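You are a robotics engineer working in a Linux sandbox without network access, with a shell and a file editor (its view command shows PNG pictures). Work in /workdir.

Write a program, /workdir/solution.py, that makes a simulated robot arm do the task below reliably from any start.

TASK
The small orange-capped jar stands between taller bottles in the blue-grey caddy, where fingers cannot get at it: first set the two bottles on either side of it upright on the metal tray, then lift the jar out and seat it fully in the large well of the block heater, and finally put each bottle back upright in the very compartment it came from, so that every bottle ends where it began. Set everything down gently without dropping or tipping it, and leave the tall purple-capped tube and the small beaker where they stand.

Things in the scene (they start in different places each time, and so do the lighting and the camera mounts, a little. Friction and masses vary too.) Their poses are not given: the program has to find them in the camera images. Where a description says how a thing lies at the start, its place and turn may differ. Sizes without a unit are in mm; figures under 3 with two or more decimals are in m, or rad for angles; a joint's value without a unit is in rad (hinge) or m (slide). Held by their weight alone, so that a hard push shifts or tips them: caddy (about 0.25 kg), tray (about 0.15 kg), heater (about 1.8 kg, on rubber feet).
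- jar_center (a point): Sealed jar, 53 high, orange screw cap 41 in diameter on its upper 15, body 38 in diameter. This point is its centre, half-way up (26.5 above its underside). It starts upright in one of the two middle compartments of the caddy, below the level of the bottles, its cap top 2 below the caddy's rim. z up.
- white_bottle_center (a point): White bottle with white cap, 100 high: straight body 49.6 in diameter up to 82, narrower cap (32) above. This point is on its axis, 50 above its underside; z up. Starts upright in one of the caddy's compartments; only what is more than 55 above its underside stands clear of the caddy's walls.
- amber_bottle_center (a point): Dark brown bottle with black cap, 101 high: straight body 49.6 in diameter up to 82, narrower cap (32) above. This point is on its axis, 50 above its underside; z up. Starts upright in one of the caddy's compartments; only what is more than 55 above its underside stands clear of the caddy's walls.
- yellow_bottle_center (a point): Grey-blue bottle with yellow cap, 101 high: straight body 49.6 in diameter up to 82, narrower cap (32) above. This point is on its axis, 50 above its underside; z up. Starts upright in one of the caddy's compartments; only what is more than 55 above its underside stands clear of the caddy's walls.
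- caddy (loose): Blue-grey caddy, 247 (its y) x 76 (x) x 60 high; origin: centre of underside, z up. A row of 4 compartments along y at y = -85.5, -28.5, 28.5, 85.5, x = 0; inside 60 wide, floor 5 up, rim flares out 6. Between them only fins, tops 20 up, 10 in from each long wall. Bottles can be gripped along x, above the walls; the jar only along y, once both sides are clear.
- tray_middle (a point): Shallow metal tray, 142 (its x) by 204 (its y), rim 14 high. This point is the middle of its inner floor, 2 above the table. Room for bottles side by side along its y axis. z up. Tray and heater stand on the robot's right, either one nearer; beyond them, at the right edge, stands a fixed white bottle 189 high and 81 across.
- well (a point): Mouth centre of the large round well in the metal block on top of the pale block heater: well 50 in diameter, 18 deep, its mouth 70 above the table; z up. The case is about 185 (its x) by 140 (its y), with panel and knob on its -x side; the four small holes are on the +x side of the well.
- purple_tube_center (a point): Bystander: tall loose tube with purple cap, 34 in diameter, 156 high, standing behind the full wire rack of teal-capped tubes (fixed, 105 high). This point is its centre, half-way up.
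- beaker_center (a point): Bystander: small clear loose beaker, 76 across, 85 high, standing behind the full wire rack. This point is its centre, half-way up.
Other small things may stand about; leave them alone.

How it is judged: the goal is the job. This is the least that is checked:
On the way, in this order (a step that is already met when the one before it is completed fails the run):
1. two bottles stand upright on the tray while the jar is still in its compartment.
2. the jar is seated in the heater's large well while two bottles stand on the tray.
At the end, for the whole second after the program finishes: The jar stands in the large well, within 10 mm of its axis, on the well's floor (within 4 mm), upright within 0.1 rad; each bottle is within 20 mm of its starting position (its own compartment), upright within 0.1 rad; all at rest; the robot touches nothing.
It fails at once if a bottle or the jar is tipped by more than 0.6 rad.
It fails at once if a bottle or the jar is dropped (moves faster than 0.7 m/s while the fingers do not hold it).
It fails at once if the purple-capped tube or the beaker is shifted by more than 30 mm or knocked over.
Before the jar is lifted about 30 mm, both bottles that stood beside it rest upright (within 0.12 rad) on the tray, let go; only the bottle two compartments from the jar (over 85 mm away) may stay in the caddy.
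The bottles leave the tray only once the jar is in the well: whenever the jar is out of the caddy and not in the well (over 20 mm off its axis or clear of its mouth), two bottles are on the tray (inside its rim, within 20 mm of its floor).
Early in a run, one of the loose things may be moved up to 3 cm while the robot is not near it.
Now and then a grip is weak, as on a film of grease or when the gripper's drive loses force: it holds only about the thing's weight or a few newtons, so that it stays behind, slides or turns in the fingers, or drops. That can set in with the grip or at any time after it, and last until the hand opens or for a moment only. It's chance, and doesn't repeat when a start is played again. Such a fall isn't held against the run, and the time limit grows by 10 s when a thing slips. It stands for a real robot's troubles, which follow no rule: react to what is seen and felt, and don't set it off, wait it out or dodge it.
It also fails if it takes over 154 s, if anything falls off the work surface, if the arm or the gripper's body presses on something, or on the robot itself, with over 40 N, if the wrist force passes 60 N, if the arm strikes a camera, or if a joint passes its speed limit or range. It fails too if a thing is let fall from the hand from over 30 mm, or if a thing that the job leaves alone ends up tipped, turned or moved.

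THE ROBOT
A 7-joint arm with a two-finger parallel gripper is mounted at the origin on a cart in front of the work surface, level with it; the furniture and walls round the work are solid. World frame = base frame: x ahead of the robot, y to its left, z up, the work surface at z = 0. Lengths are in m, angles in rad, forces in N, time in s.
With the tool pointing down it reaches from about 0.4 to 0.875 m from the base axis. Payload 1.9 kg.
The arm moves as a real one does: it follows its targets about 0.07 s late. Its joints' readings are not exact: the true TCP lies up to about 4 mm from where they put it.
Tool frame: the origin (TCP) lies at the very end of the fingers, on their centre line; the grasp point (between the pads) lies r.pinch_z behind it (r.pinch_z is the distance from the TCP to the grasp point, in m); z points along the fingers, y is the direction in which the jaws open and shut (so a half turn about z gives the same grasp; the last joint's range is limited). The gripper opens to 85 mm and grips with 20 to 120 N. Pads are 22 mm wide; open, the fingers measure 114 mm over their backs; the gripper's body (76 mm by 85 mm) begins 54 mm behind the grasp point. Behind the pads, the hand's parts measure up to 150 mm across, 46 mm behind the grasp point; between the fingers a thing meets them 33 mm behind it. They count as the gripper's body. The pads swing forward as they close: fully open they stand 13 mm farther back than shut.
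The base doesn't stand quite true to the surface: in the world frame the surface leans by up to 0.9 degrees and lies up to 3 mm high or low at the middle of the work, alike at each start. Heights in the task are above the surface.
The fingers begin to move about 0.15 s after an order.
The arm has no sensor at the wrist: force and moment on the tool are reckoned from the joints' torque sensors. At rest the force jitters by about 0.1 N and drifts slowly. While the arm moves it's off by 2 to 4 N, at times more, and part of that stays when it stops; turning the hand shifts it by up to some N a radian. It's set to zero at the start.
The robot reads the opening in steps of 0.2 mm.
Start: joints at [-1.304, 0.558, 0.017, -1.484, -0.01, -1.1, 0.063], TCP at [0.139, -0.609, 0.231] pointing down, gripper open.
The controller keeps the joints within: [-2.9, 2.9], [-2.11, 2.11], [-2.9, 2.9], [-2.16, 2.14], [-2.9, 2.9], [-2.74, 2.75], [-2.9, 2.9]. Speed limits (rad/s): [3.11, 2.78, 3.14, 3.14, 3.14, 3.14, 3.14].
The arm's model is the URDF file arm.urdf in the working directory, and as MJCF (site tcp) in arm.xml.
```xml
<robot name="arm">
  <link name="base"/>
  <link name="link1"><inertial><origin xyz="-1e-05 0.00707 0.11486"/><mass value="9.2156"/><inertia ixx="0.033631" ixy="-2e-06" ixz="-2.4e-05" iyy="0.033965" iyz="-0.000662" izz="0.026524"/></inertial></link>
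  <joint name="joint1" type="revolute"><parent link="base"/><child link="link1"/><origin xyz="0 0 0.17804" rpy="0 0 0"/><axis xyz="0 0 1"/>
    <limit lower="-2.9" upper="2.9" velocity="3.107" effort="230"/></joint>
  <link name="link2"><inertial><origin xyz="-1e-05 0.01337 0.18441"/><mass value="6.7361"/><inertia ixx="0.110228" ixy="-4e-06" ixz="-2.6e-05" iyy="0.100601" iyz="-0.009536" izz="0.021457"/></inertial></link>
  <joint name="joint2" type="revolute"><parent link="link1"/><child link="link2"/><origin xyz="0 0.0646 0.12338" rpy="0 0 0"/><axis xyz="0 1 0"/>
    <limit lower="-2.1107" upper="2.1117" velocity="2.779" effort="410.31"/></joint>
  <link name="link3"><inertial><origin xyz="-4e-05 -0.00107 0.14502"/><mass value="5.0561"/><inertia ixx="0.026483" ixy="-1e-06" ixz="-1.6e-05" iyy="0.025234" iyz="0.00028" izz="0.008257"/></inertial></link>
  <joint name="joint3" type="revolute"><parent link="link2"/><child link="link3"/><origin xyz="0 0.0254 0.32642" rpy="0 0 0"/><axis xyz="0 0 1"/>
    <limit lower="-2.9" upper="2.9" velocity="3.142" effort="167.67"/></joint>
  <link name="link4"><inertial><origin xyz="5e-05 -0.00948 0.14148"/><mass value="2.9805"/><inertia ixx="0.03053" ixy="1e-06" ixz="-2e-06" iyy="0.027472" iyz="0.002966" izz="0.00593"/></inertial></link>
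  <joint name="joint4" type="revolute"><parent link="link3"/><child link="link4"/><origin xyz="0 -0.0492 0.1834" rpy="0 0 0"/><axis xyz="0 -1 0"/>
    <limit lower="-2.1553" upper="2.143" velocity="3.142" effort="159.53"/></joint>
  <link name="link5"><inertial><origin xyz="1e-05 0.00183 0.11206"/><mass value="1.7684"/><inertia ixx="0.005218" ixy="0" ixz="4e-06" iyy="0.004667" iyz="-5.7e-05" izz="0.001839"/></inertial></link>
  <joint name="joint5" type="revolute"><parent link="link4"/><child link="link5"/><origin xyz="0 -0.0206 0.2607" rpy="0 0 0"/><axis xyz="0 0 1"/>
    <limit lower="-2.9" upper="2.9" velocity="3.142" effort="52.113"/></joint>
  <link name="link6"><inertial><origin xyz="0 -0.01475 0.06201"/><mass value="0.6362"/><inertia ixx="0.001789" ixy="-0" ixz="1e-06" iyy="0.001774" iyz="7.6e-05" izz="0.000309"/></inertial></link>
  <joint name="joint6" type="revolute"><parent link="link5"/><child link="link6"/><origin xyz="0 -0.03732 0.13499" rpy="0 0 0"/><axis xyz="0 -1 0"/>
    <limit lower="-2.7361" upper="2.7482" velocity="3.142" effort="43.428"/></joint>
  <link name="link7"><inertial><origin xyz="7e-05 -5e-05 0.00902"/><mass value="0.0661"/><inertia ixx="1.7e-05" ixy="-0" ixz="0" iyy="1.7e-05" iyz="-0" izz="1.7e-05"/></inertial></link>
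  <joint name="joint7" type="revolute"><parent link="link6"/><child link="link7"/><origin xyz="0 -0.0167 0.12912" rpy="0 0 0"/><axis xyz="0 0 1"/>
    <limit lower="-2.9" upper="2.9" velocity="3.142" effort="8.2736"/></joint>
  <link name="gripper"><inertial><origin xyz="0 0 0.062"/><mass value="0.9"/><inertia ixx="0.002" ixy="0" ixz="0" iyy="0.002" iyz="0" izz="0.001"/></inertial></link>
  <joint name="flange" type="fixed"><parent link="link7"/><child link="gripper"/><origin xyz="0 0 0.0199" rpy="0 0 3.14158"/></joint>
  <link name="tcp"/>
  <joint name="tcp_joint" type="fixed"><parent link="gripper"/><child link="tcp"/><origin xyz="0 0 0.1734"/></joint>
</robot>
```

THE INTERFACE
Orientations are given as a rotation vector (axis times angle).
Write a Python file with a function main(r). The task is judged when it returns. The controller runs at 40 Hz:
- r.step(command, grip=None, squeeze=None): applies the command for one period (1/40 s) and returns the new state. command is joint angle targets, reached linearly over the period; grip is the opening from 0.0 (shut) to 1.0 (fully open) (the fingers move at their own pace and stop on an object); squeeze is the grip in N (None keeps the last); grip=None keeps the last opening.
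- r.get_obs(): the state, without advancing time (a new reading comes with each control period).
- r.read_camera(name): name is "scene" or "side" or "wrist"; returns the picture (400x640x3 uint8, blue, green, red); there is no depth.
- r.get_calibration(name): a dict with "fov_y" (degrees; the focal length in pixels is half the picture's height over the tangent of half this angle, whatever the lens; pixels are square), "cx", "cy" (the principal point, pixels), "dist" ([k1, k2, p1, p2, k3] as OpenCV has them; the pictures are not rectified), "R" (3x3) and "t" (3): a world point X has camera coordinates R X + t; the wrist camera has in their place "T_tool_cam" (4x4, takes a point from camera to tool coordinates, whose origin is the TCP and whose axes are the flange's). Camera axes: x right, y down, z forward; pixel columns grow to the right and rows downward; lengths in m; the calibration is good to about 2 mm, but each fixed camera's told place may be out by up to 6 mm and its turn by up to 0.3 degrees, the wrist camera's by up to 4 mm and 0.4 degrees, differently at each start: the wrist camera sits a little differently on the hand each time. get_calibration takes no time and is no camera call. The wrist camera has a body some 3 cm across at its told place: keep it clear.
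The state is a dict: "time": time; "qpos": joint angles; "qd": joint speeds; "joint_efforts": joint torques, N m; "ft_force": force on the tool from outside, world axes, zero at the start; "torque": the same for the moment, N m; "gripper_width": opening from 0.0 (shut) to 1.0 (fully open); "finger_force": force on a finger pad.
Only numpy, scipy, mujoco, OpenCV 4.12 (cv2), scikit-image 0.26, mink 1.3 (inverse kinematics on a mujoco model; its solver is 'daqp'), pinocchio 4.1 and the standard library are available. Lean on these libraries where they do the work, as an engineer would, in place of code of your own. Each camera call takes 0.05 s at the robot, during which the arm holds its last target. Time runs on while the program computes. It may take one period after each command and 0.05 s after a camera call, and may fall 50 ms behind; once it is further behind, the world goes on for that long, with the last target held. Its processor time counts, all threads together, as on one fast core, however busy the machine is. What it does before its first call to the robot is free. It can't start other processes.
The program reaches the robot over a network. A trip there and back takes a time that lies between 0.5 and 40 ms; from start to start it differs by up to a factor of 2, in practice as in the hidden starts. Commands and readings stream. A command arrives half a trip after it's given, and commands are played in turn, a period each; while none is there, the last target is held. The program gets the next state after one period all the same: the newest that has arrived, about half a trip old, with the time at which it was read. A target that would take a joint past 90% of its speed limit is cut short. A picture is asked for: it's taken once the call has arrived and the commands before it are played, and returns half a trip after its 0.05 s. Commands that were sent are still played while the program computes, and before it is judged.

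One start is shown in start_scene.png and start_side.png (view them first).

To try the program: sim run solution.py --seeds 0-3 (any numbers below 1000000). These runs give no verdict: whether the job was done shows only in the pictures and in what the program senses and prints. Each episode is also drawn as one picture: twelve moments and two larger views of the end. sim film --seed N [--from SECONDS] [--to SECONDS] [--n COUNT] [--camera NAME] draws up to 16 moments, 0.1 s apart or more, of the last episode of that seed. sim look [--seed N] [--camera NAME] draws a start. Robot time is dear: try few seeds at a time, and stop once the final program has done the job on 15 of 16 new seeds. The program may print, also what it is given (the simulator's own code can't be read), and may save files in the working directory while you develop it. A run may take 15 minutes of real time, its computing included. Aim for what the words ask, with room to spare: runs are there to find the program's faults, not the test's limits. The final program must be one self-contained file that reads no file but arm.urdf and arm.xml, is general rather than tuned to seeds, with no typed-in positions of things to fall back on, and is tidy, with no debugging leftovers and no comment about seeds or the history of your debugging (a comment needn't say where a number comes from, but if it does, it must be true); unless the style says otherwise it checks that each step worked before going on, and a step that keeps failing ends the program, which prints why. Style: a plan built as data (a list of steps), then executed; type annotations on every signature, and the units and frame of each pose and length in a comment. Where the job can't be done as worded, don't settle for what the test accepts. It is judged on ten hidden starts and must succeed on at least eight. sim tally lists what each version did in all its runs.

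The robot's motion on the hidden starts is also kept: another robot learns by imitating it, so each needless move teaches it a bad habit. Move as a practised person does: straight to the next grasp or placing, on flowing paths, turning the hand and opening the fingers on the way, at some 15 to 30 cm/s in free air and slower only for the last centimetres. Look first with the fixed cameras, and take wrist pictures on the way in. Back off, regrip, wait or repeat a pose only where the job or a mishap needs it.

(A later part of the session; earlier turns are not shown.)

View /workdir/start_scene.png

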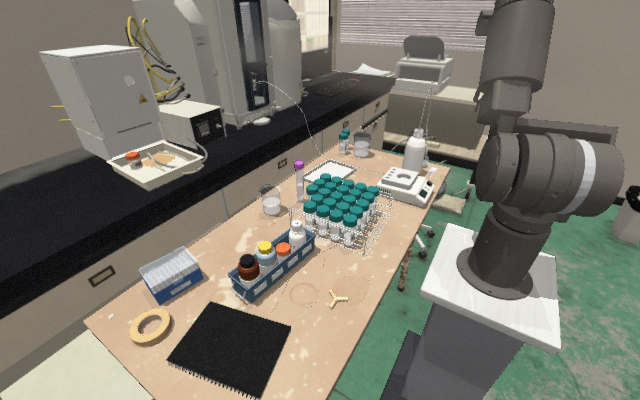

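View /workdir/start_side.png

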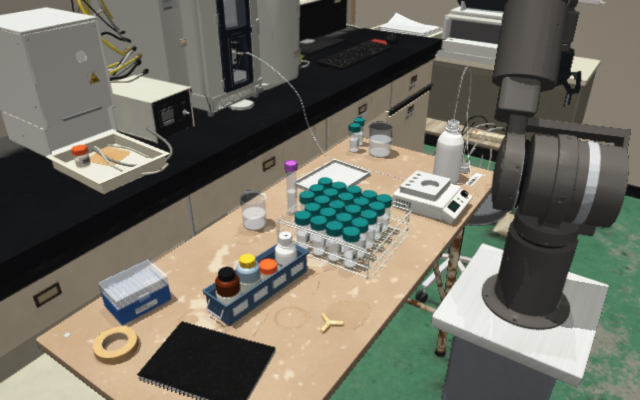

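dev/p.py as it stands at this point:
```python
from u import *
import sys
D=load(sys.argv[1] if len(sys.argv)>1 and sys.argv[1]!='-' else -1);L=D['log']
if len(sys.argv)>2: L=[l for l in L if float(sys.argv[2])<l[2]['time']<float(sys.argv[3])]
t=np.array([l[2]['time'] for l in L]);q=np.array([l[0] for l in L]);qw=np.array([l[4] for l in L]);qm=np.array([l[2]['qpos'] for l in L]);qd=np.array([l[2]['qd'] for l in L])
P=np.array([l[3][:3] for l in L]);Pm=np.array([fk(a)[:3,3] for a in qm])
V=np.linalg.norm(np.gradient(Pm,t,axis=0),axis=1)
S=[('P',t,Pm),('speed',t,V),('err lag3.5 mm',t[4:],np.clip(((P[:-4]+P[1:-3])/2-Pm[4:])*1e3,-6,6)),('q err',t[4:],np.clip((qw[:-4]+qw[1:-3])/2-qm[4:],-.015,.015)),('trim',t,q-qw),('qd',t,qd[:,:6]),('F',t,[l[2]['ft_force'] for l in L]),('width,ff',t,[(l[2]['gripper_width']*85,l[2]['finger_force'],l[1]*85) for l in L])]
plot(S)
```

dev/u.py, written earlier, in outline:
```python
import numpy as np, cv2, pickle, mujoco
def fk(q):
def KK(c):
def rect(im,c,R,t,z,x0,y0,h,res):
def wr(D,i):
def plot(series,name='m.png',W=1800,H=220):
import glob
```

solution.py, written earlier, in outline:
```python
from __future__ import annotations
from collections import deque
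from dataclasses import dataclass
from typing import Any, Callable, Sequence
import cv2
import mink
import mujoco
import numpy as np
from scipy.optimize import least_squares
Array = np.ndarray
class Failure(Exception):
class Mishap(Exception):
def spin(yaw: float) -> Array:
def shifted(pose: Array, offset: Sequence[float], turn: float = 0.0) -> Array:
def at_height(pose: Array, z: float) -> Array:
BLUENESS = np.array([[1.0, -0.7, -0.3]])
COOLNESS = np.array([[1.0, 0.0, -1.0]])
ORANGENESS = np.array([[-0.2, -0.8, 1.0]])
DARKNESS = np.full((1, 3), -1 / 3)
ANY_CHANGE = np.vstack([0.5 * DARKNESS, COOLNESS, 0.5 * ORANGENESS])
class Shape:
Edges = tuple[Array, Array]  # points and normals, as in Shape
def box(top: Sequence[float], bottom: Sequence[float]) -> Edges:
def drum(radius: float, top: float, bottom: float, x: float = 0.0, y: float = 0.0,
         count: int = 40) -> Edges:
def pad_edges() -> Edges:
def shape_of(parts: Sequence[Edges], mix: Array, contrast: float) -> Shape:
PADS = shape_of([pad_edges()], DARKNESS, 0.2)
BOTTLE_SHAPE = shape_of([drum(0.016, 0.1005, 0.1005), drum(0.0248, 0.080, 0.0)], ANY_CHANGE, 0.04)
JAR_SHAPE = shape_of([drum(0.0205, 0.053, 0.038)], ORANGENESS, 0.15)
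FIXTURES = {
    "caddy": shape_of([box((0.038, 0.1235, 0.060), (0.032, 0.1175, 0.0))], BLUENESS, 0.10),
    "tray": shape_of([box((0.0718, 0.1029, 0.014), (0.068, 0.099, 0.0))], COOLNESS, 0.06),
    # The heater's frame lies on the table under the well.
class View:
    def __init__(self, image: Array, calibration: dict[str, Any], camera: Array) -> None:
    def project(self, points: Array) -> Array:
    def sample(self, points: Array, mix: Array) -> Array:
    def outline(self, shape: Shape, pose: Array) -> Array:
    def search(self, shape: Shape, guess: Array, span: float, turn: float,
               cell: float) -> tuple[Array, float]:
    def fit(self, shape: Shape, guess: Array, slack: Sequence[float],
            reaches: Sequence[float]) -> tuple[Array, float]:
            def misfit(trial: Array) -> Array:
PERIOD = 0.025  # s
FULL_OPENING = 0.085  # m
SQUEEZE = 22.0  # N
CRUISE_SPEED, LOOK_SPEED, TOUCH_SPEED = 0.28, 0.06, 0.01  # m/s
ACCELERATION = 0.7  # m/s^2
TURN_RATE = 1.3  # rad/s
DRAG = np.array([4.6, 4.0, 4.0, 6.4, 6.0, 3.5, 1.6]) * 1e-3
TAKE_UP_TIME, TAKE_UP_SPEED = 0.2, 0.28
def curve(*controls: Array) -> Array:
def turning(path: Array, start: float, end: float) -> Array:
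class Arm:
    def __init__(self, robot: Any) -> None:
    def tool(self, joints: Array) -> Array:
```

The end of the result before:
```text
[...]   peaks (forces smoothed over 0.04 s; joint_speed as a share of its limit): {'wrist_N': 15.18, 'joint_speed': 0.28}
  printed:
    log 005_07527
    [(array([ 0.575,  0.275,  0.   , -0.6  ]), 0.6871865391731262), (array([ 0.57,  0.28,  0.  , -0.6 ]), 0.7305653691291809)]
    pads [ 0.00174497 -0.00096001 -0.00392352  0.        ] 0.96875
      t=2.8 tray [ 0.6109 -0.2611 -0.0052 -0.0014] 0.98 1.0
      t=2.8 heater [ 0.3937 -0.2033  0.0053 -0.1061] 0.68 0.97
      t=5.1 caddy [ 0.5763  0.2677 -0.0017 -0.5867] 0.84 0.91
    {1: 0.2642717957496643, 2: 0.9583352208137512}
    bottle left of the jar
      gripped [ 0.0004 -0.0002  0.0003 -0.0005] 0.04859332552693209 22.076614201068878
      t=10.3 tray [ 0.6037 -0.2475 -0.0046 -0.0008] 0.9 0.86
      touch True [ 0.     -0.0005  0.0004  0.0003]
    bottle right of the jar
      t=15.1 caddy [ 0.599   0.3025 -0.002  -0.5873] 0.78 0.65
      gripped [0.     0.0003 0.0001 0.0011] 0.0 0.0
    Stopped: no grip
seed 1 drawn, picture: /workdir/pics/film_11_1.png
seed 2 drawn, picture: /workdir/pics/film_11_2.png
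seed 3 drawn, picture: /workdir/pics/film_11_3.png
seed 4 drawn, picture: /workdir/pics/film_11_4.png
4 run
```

```bash
cd /workdir; python dev/p.py 003 15 23; python - <<'E'
import sys;sys.path.insert(0,'dev')
from u import *
A=load('003');B=load('005')
ims=[A['pics'][i][1] for i in (1,3,4,10,11,14)]+[B['pics'][i][1] for i in (4,8,9)]
cv2.imwrite('m0.png',np.vstack([np.hstack(ims[i:i+3]) for i in (0,3,6)]))
E
```

View /workdir/m.png

View /workdir/m0.png

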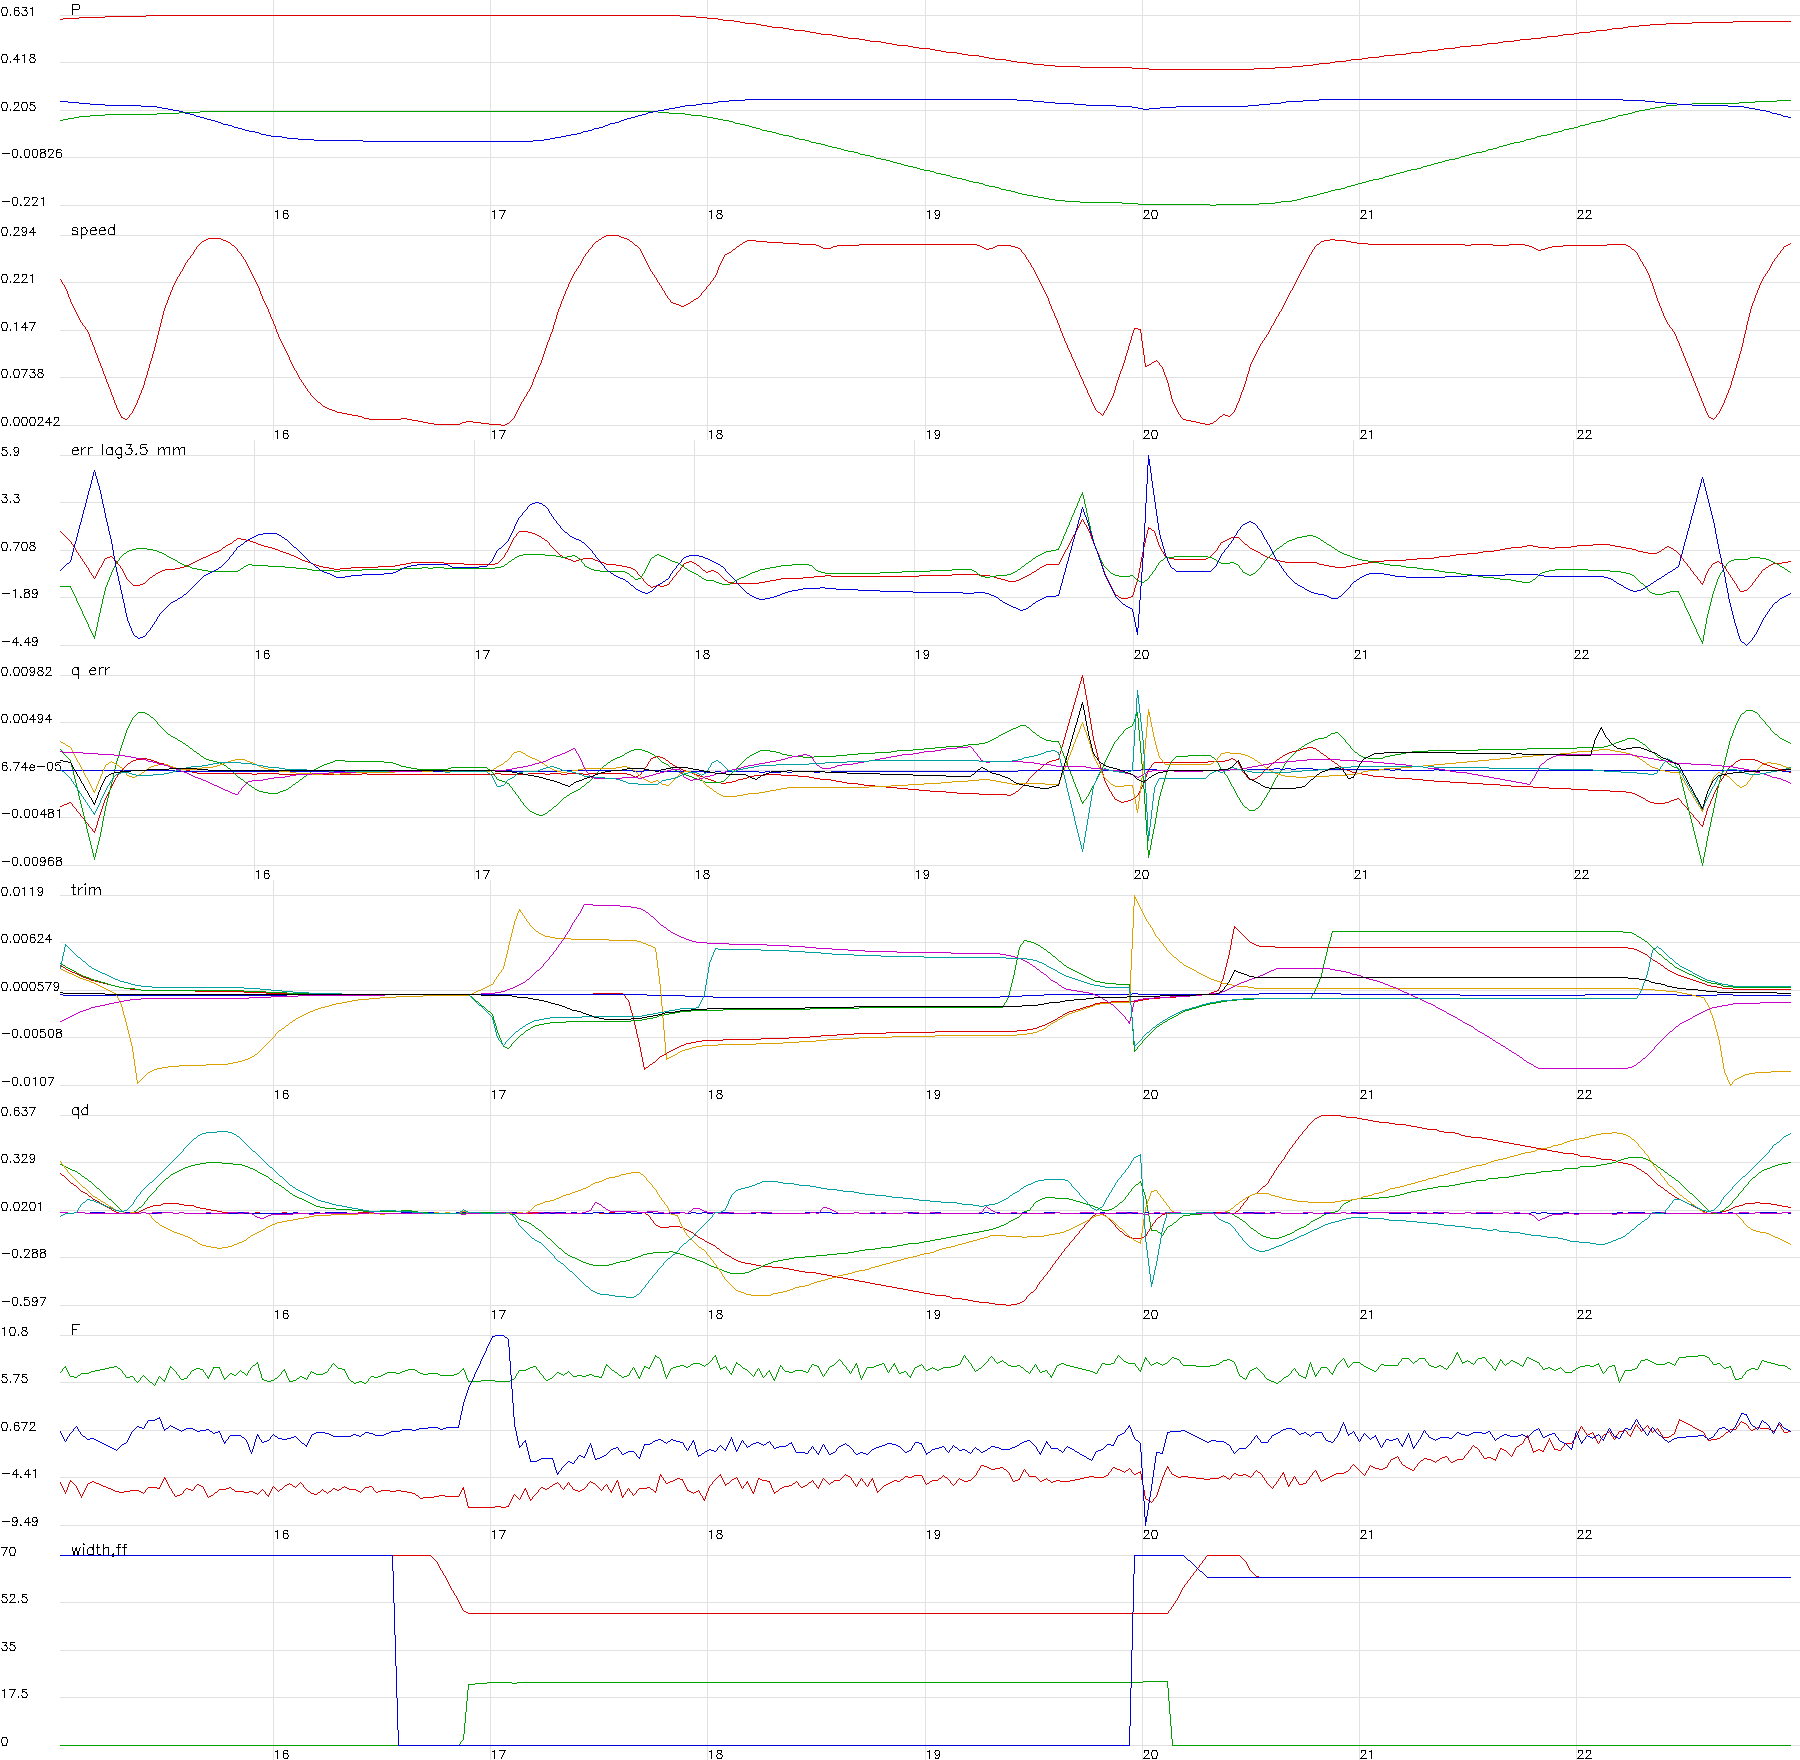

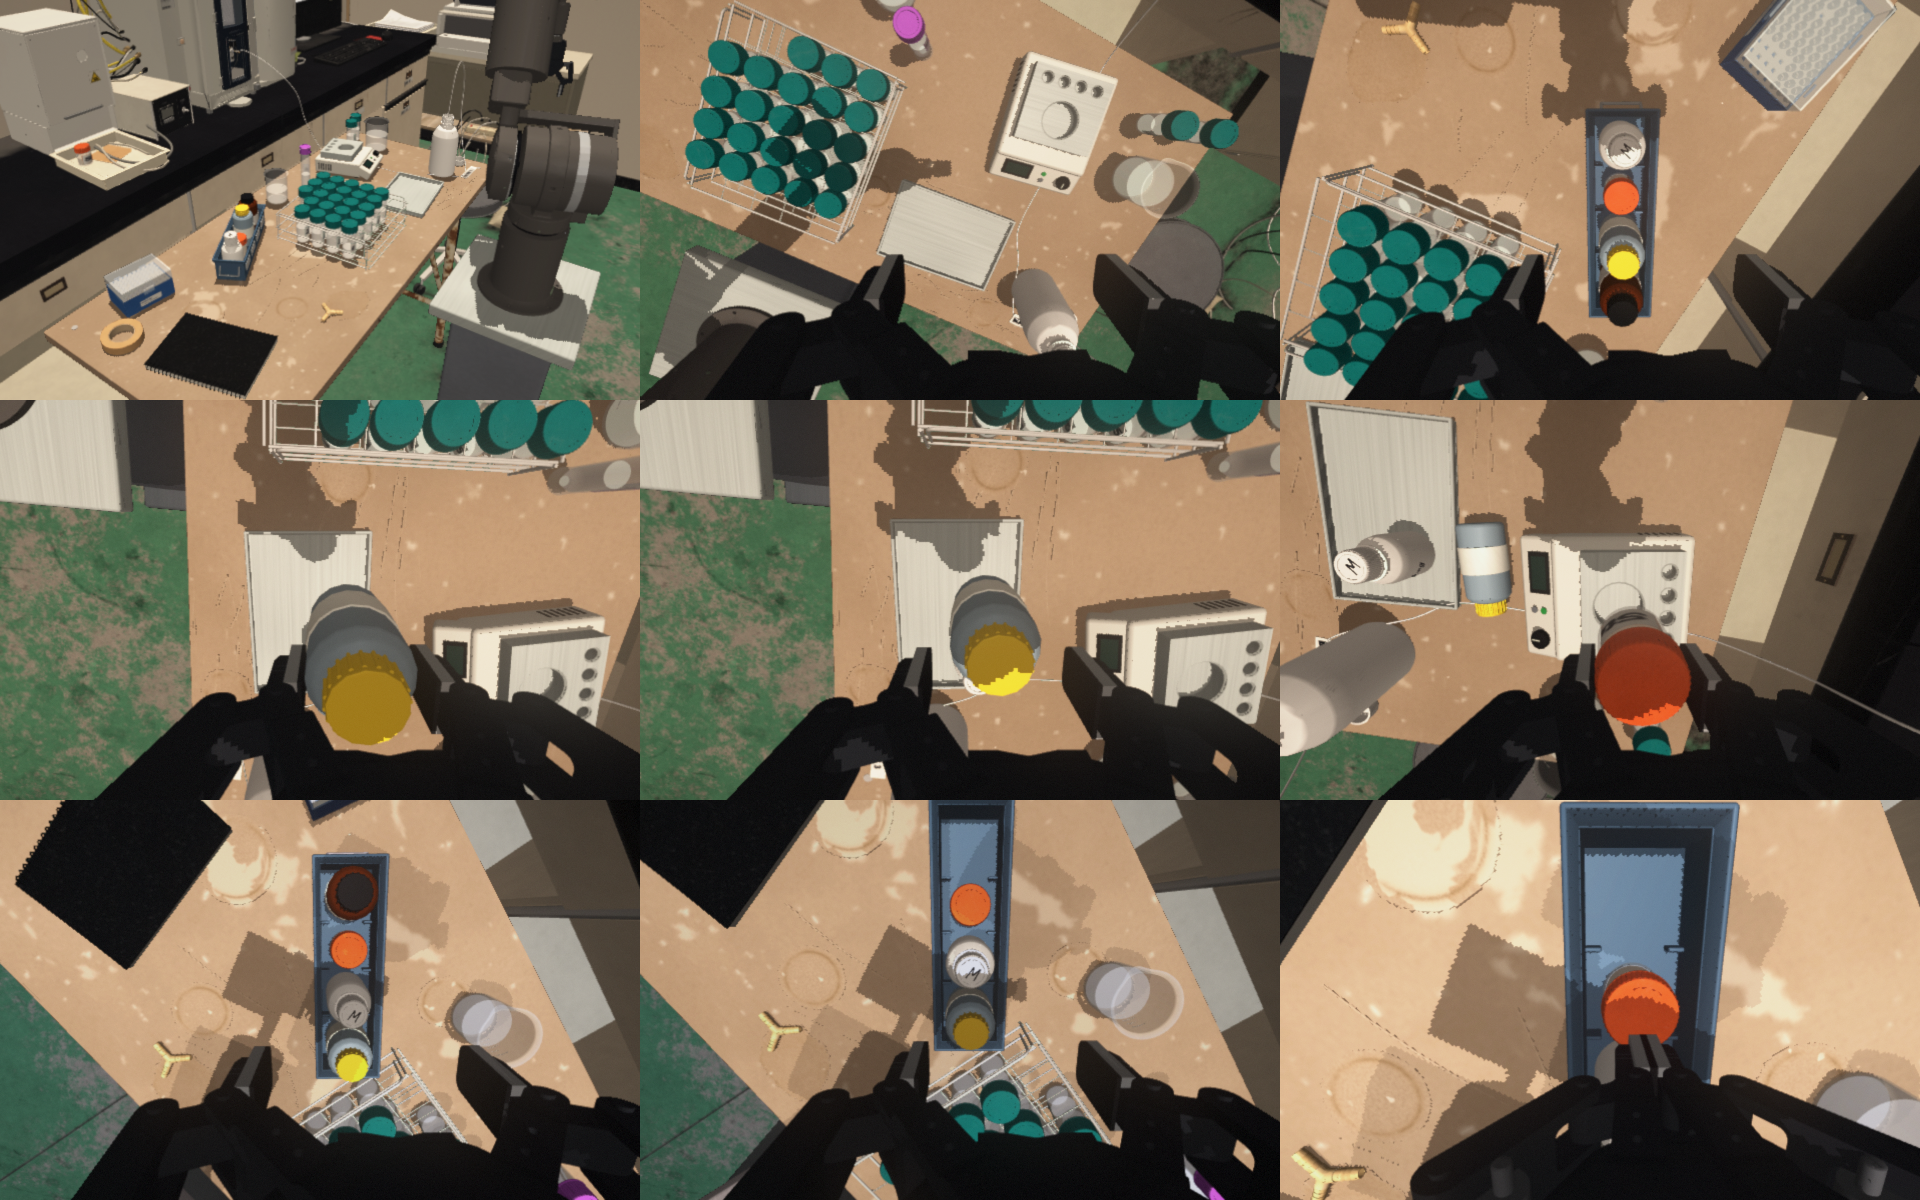

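```bash
cd /workdir; cat > dev/probe1.py <<'E'
import pickle,os
def main(r):
    d={n:(r.get_calibration(n),r.read_camera(n)) for n in ['scene','side']}
    pickle.dump(d,open('/workdir/fx/%d.pkl'%int(abs(d['scene'][0]['t'][0])*1e8),'wb'))
E
mkdir -p fx; sim run dev/probe1.py --seeds 10-21 | tail -1
cat >> dev/u.py <<'E'
import sys; sys.path.insert(0,'/workdir')
def wview(D,i):
    import solution as S
    n,im,b,a,mount,fx=D['pics'][i];sh=np.clip(1-.05/max(a['time']-b['time'],.05),0,1);T=fk((1-sh)*b['qpos']+sh*a['qpos'])
    return S.View(im,D['cal']['wrist'],T@mount),T,a
E
cat > dev/f.py <<'E'
from u import *
from solution import *
out=[]
for k,i in (('002',3),('002',14),('003',3),('003',14),('006',3),('006',14)):
    D=load(k);v,T,a=wview(D,i);h=D['pics'][15][5]['heater'] if i>3 else D['pics'][4][5]['heater']
    a=np.arange(.09,-.13,-.0004)[:550];b=np.arange(.11,-.11,-.0004)[:550];X,Y=np.meshgrid(a,b,indexing='ij');P=np.stack([X,Y,0*X+.035],-1)@spin(h[3]).T+h[:3]
    o=cv2.remap(D['pics'][i][1],v.project(P).astype('f4'),None,cv2.INTER_CUBIC);print(k,i,spin(-h[3])@(v.eye-h[:3]))
    for t in range(0,550,50): cv2.line(o,(t+25,0),(t+25,550),(255,255,0));cv2.line(o,(0,t+25),(550,t+25),(255,255,0))
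    out.append(o)
cv2.imwrite('m.png',np.vstack([np.hstack(out[0::2]),np.hstack(out[1::2])]))
CAP=shape_of([drum(0.016,0.1005,0.1005)],ANY_CHANGE,0.02)
for k in ('002','003','004','005','006'):
    D=load(k);print(k)
    ff=np.array([(l[2]['finger_force'],l[2]['gripper_width']*85,l[1]) for l in D['log']]);s=(ff[:,2]==0)&(np.roll(ff[:,2],20)==0);print(ff[s].min(0),ff[s].max(0), np.sort([l[2]['ft_force'][2] for l in D['log']])[-5:])
    for i in range(5,len(D['pics'])):
        v,T,a=wview(D,i)
        if a['finger_force']<5: continue
        jar=a['gripper_width']<.5;sh=JAR_SHAPE if jar else CAP
        g=np.r_[T[:3,3]-[0,0,.027 if jar else .061],np.arctan2(T[1,0],T[0,0])]
        p,s=v.search(sh,g,.006,0,.001);p2,f=v.fit(sh,p,(.01,.01,.01,0),(.002,.001));print(i,jar,(spin(-g[3])@(p-g)[:3]*1e3).round(1),round(s,2),(spin(-g[3])@(p2-g)[:3]*1e3).round(1),f)
E
python dev/f.py
```

View /workdir/m.png

```text
12 run
002 3 [ 0.1571 -0.0002  0.5182]
002 14 [-0.0113  0.0889  0.3747]
003 3 [-0.0234  0.1331  0.5209]
003 14 [-0.0194  0.092   0.3766]
006 3 [0.1971 0.0299 0.5214]
006 14 [-0.0149  0.0901  0.3793]
002
[40.355  39.4722  0.    ] [43.3789 48.1215  0.    ] [37.181  38.3447 41.5264 41.685  43.441 ]
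5 False [ 0.3 -1.   0. ] 0.8 [5.5 1.5 6.1] 0.625
6 False [ 0. -1.  0.] 0.86 [-0.6 -0.9 -1.7] 0.775
9 False [-2.5  1.3  0. ] 0.52 [3.1 1.1 7.6] 0.5
10 False [-3.  -0.1  0. ] 0.52 [ 4.9  1.4 11.4] 0.425
13 True [1.  0.3 0. ] 0.94 [-1.7 -1.1 -4.1] 1.0
14 True [ 1.  -0.1  0. ] 0.95 [-1.9 -1.1 -5. ] 0.975
17 False [0.9 3.  0. ] 0.52 [2.6 2.9 1.4] 0.325
18 False [ 0.3 -1.   0. ] 0.45 [ 0.2 -0.7 -0.6] 0.375
21 False [5.9 1.3 0. ] 0.83 [5.  1.  1.2] 0.65
22 False [6.  0.7 0. ] 0.84 [5.1 1.1 1.1] 0.525
003
[0. 0. 0.] [23.9936 48.5933  0.    ] [12.1062 18.7024 20.4675 26.9688 27.5829]
5 False [-1.8 -1.3  0. ] 0.76 [-6.4 -1.6 -7.3] 0.8
6 False [-2.   0.2  0. ] 0.73 [-6.7 -1.6 -7.8] 0.8
9 False [-1.3 -0.4  0. ] 0.9 [-2.  -0.6 -0.3] 0.8
10 False [-2.1 -0.8  0. ] 0.95 [-2.4 -0.6 -1.3] 0.8
13 True [ 0.9 -0.5  0. ] 0.96 [-1.5 -0.7 -3.5] 0.975
14 True [ 1.  -0.2  0. ] 0.92 [-1.7 -0.7 -4.2] 1.0
004
[22.3639 39.944   0.    ] [24.3711 48.5933  0.    ] [26.9254 28.2763 29.4747 33.6329 36.2427]
5 False [0.2 1.  0. ] 0.68 [5.4 2.2 7.4] 0.475
6 False [-1.  1.  0.] 0.71 [1.3 0.1 2.2] 0.575
9 False [-1.   0.2  0. ] 0.84 [-1.1 -0.8 -1.4] 0.7
10 False [-0. -1.  0.] 0.87 [-0.8 -0.7 -1.3] 0.7
13 True [ 1.  -0.2  0. ] 0.96 [-1.8 -1.  -4. ] 0.925
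14 True [ 1.  -0.1  0. ] 0.93 [-2.2 -1.1 -5.2] 0.975
17 False [-0. -1.  0.] 0.86 [ 1.1 -0.3  0.7] 0.775
18 False [ 0.7 -1.2  0. ] 0.85 [-0.  -0.5 -0.4] 0.7
21 False [-1.  1.  0.] 0.66 [-1.1 -0.4 -0.4] 0.65
22 False [1.2 0.7 0. ] 0.72 [3.7 0.6 4.8] 0.65
005
[0. 0. 0.] [23.4016 48.5933  0.    ] [ 9.7917 12.2514 15.4712 17.1831 17.5294]
5 False [ 0.6 -0.8  0. ] 0.72 [-0.8 -0.9 -2.1] 0.75
6 False [1. 0. 0.] 0.79 [-0.3 -0.6 -1.7] 0.7
006
[22.4551 39.944   0.    ] [24.2406 48.5933  0.    ] [25.0328 25.1521 27.3695 29.3971 29.9345]
5 False [-1.2  0.7  0. ] 0.75 [-5.9 -1.8 -8.1] 0.875
6 False [-3.1 -0.5  0. ] 0.73 [3.5 1.  9.1] 0.475
9 False [0. 0. 0.] 0.8 [-1.4 -0.9 -1.6] 0.775
10 False [-1.   0.2  0. ] 0.85 [-1.6 -0.9 -2.1] 0.825
13 True [0. 0. 0.] 0.97 [-2.1 -0.9 -3.5] 0.9
14 True [0. 0. 0.] 0.96 [-2.  -0.9 -4.1] 0.975
17 False [-1.   0.2  0. ] 0.86 [-2.3 -0.5 -1.6] 0.8
18 False [-1.  -0.2  0. ] 0.73 [-2.8 -0.7 -2. ] 0.8
21 False [-1.8  1.3  0. ] 0.64 [-0.1  2.4  2.4] 0.55
22 False [6.1 0.5 0. ] 0.67 [ 6.4  0.9 -0.2] 0.325
```

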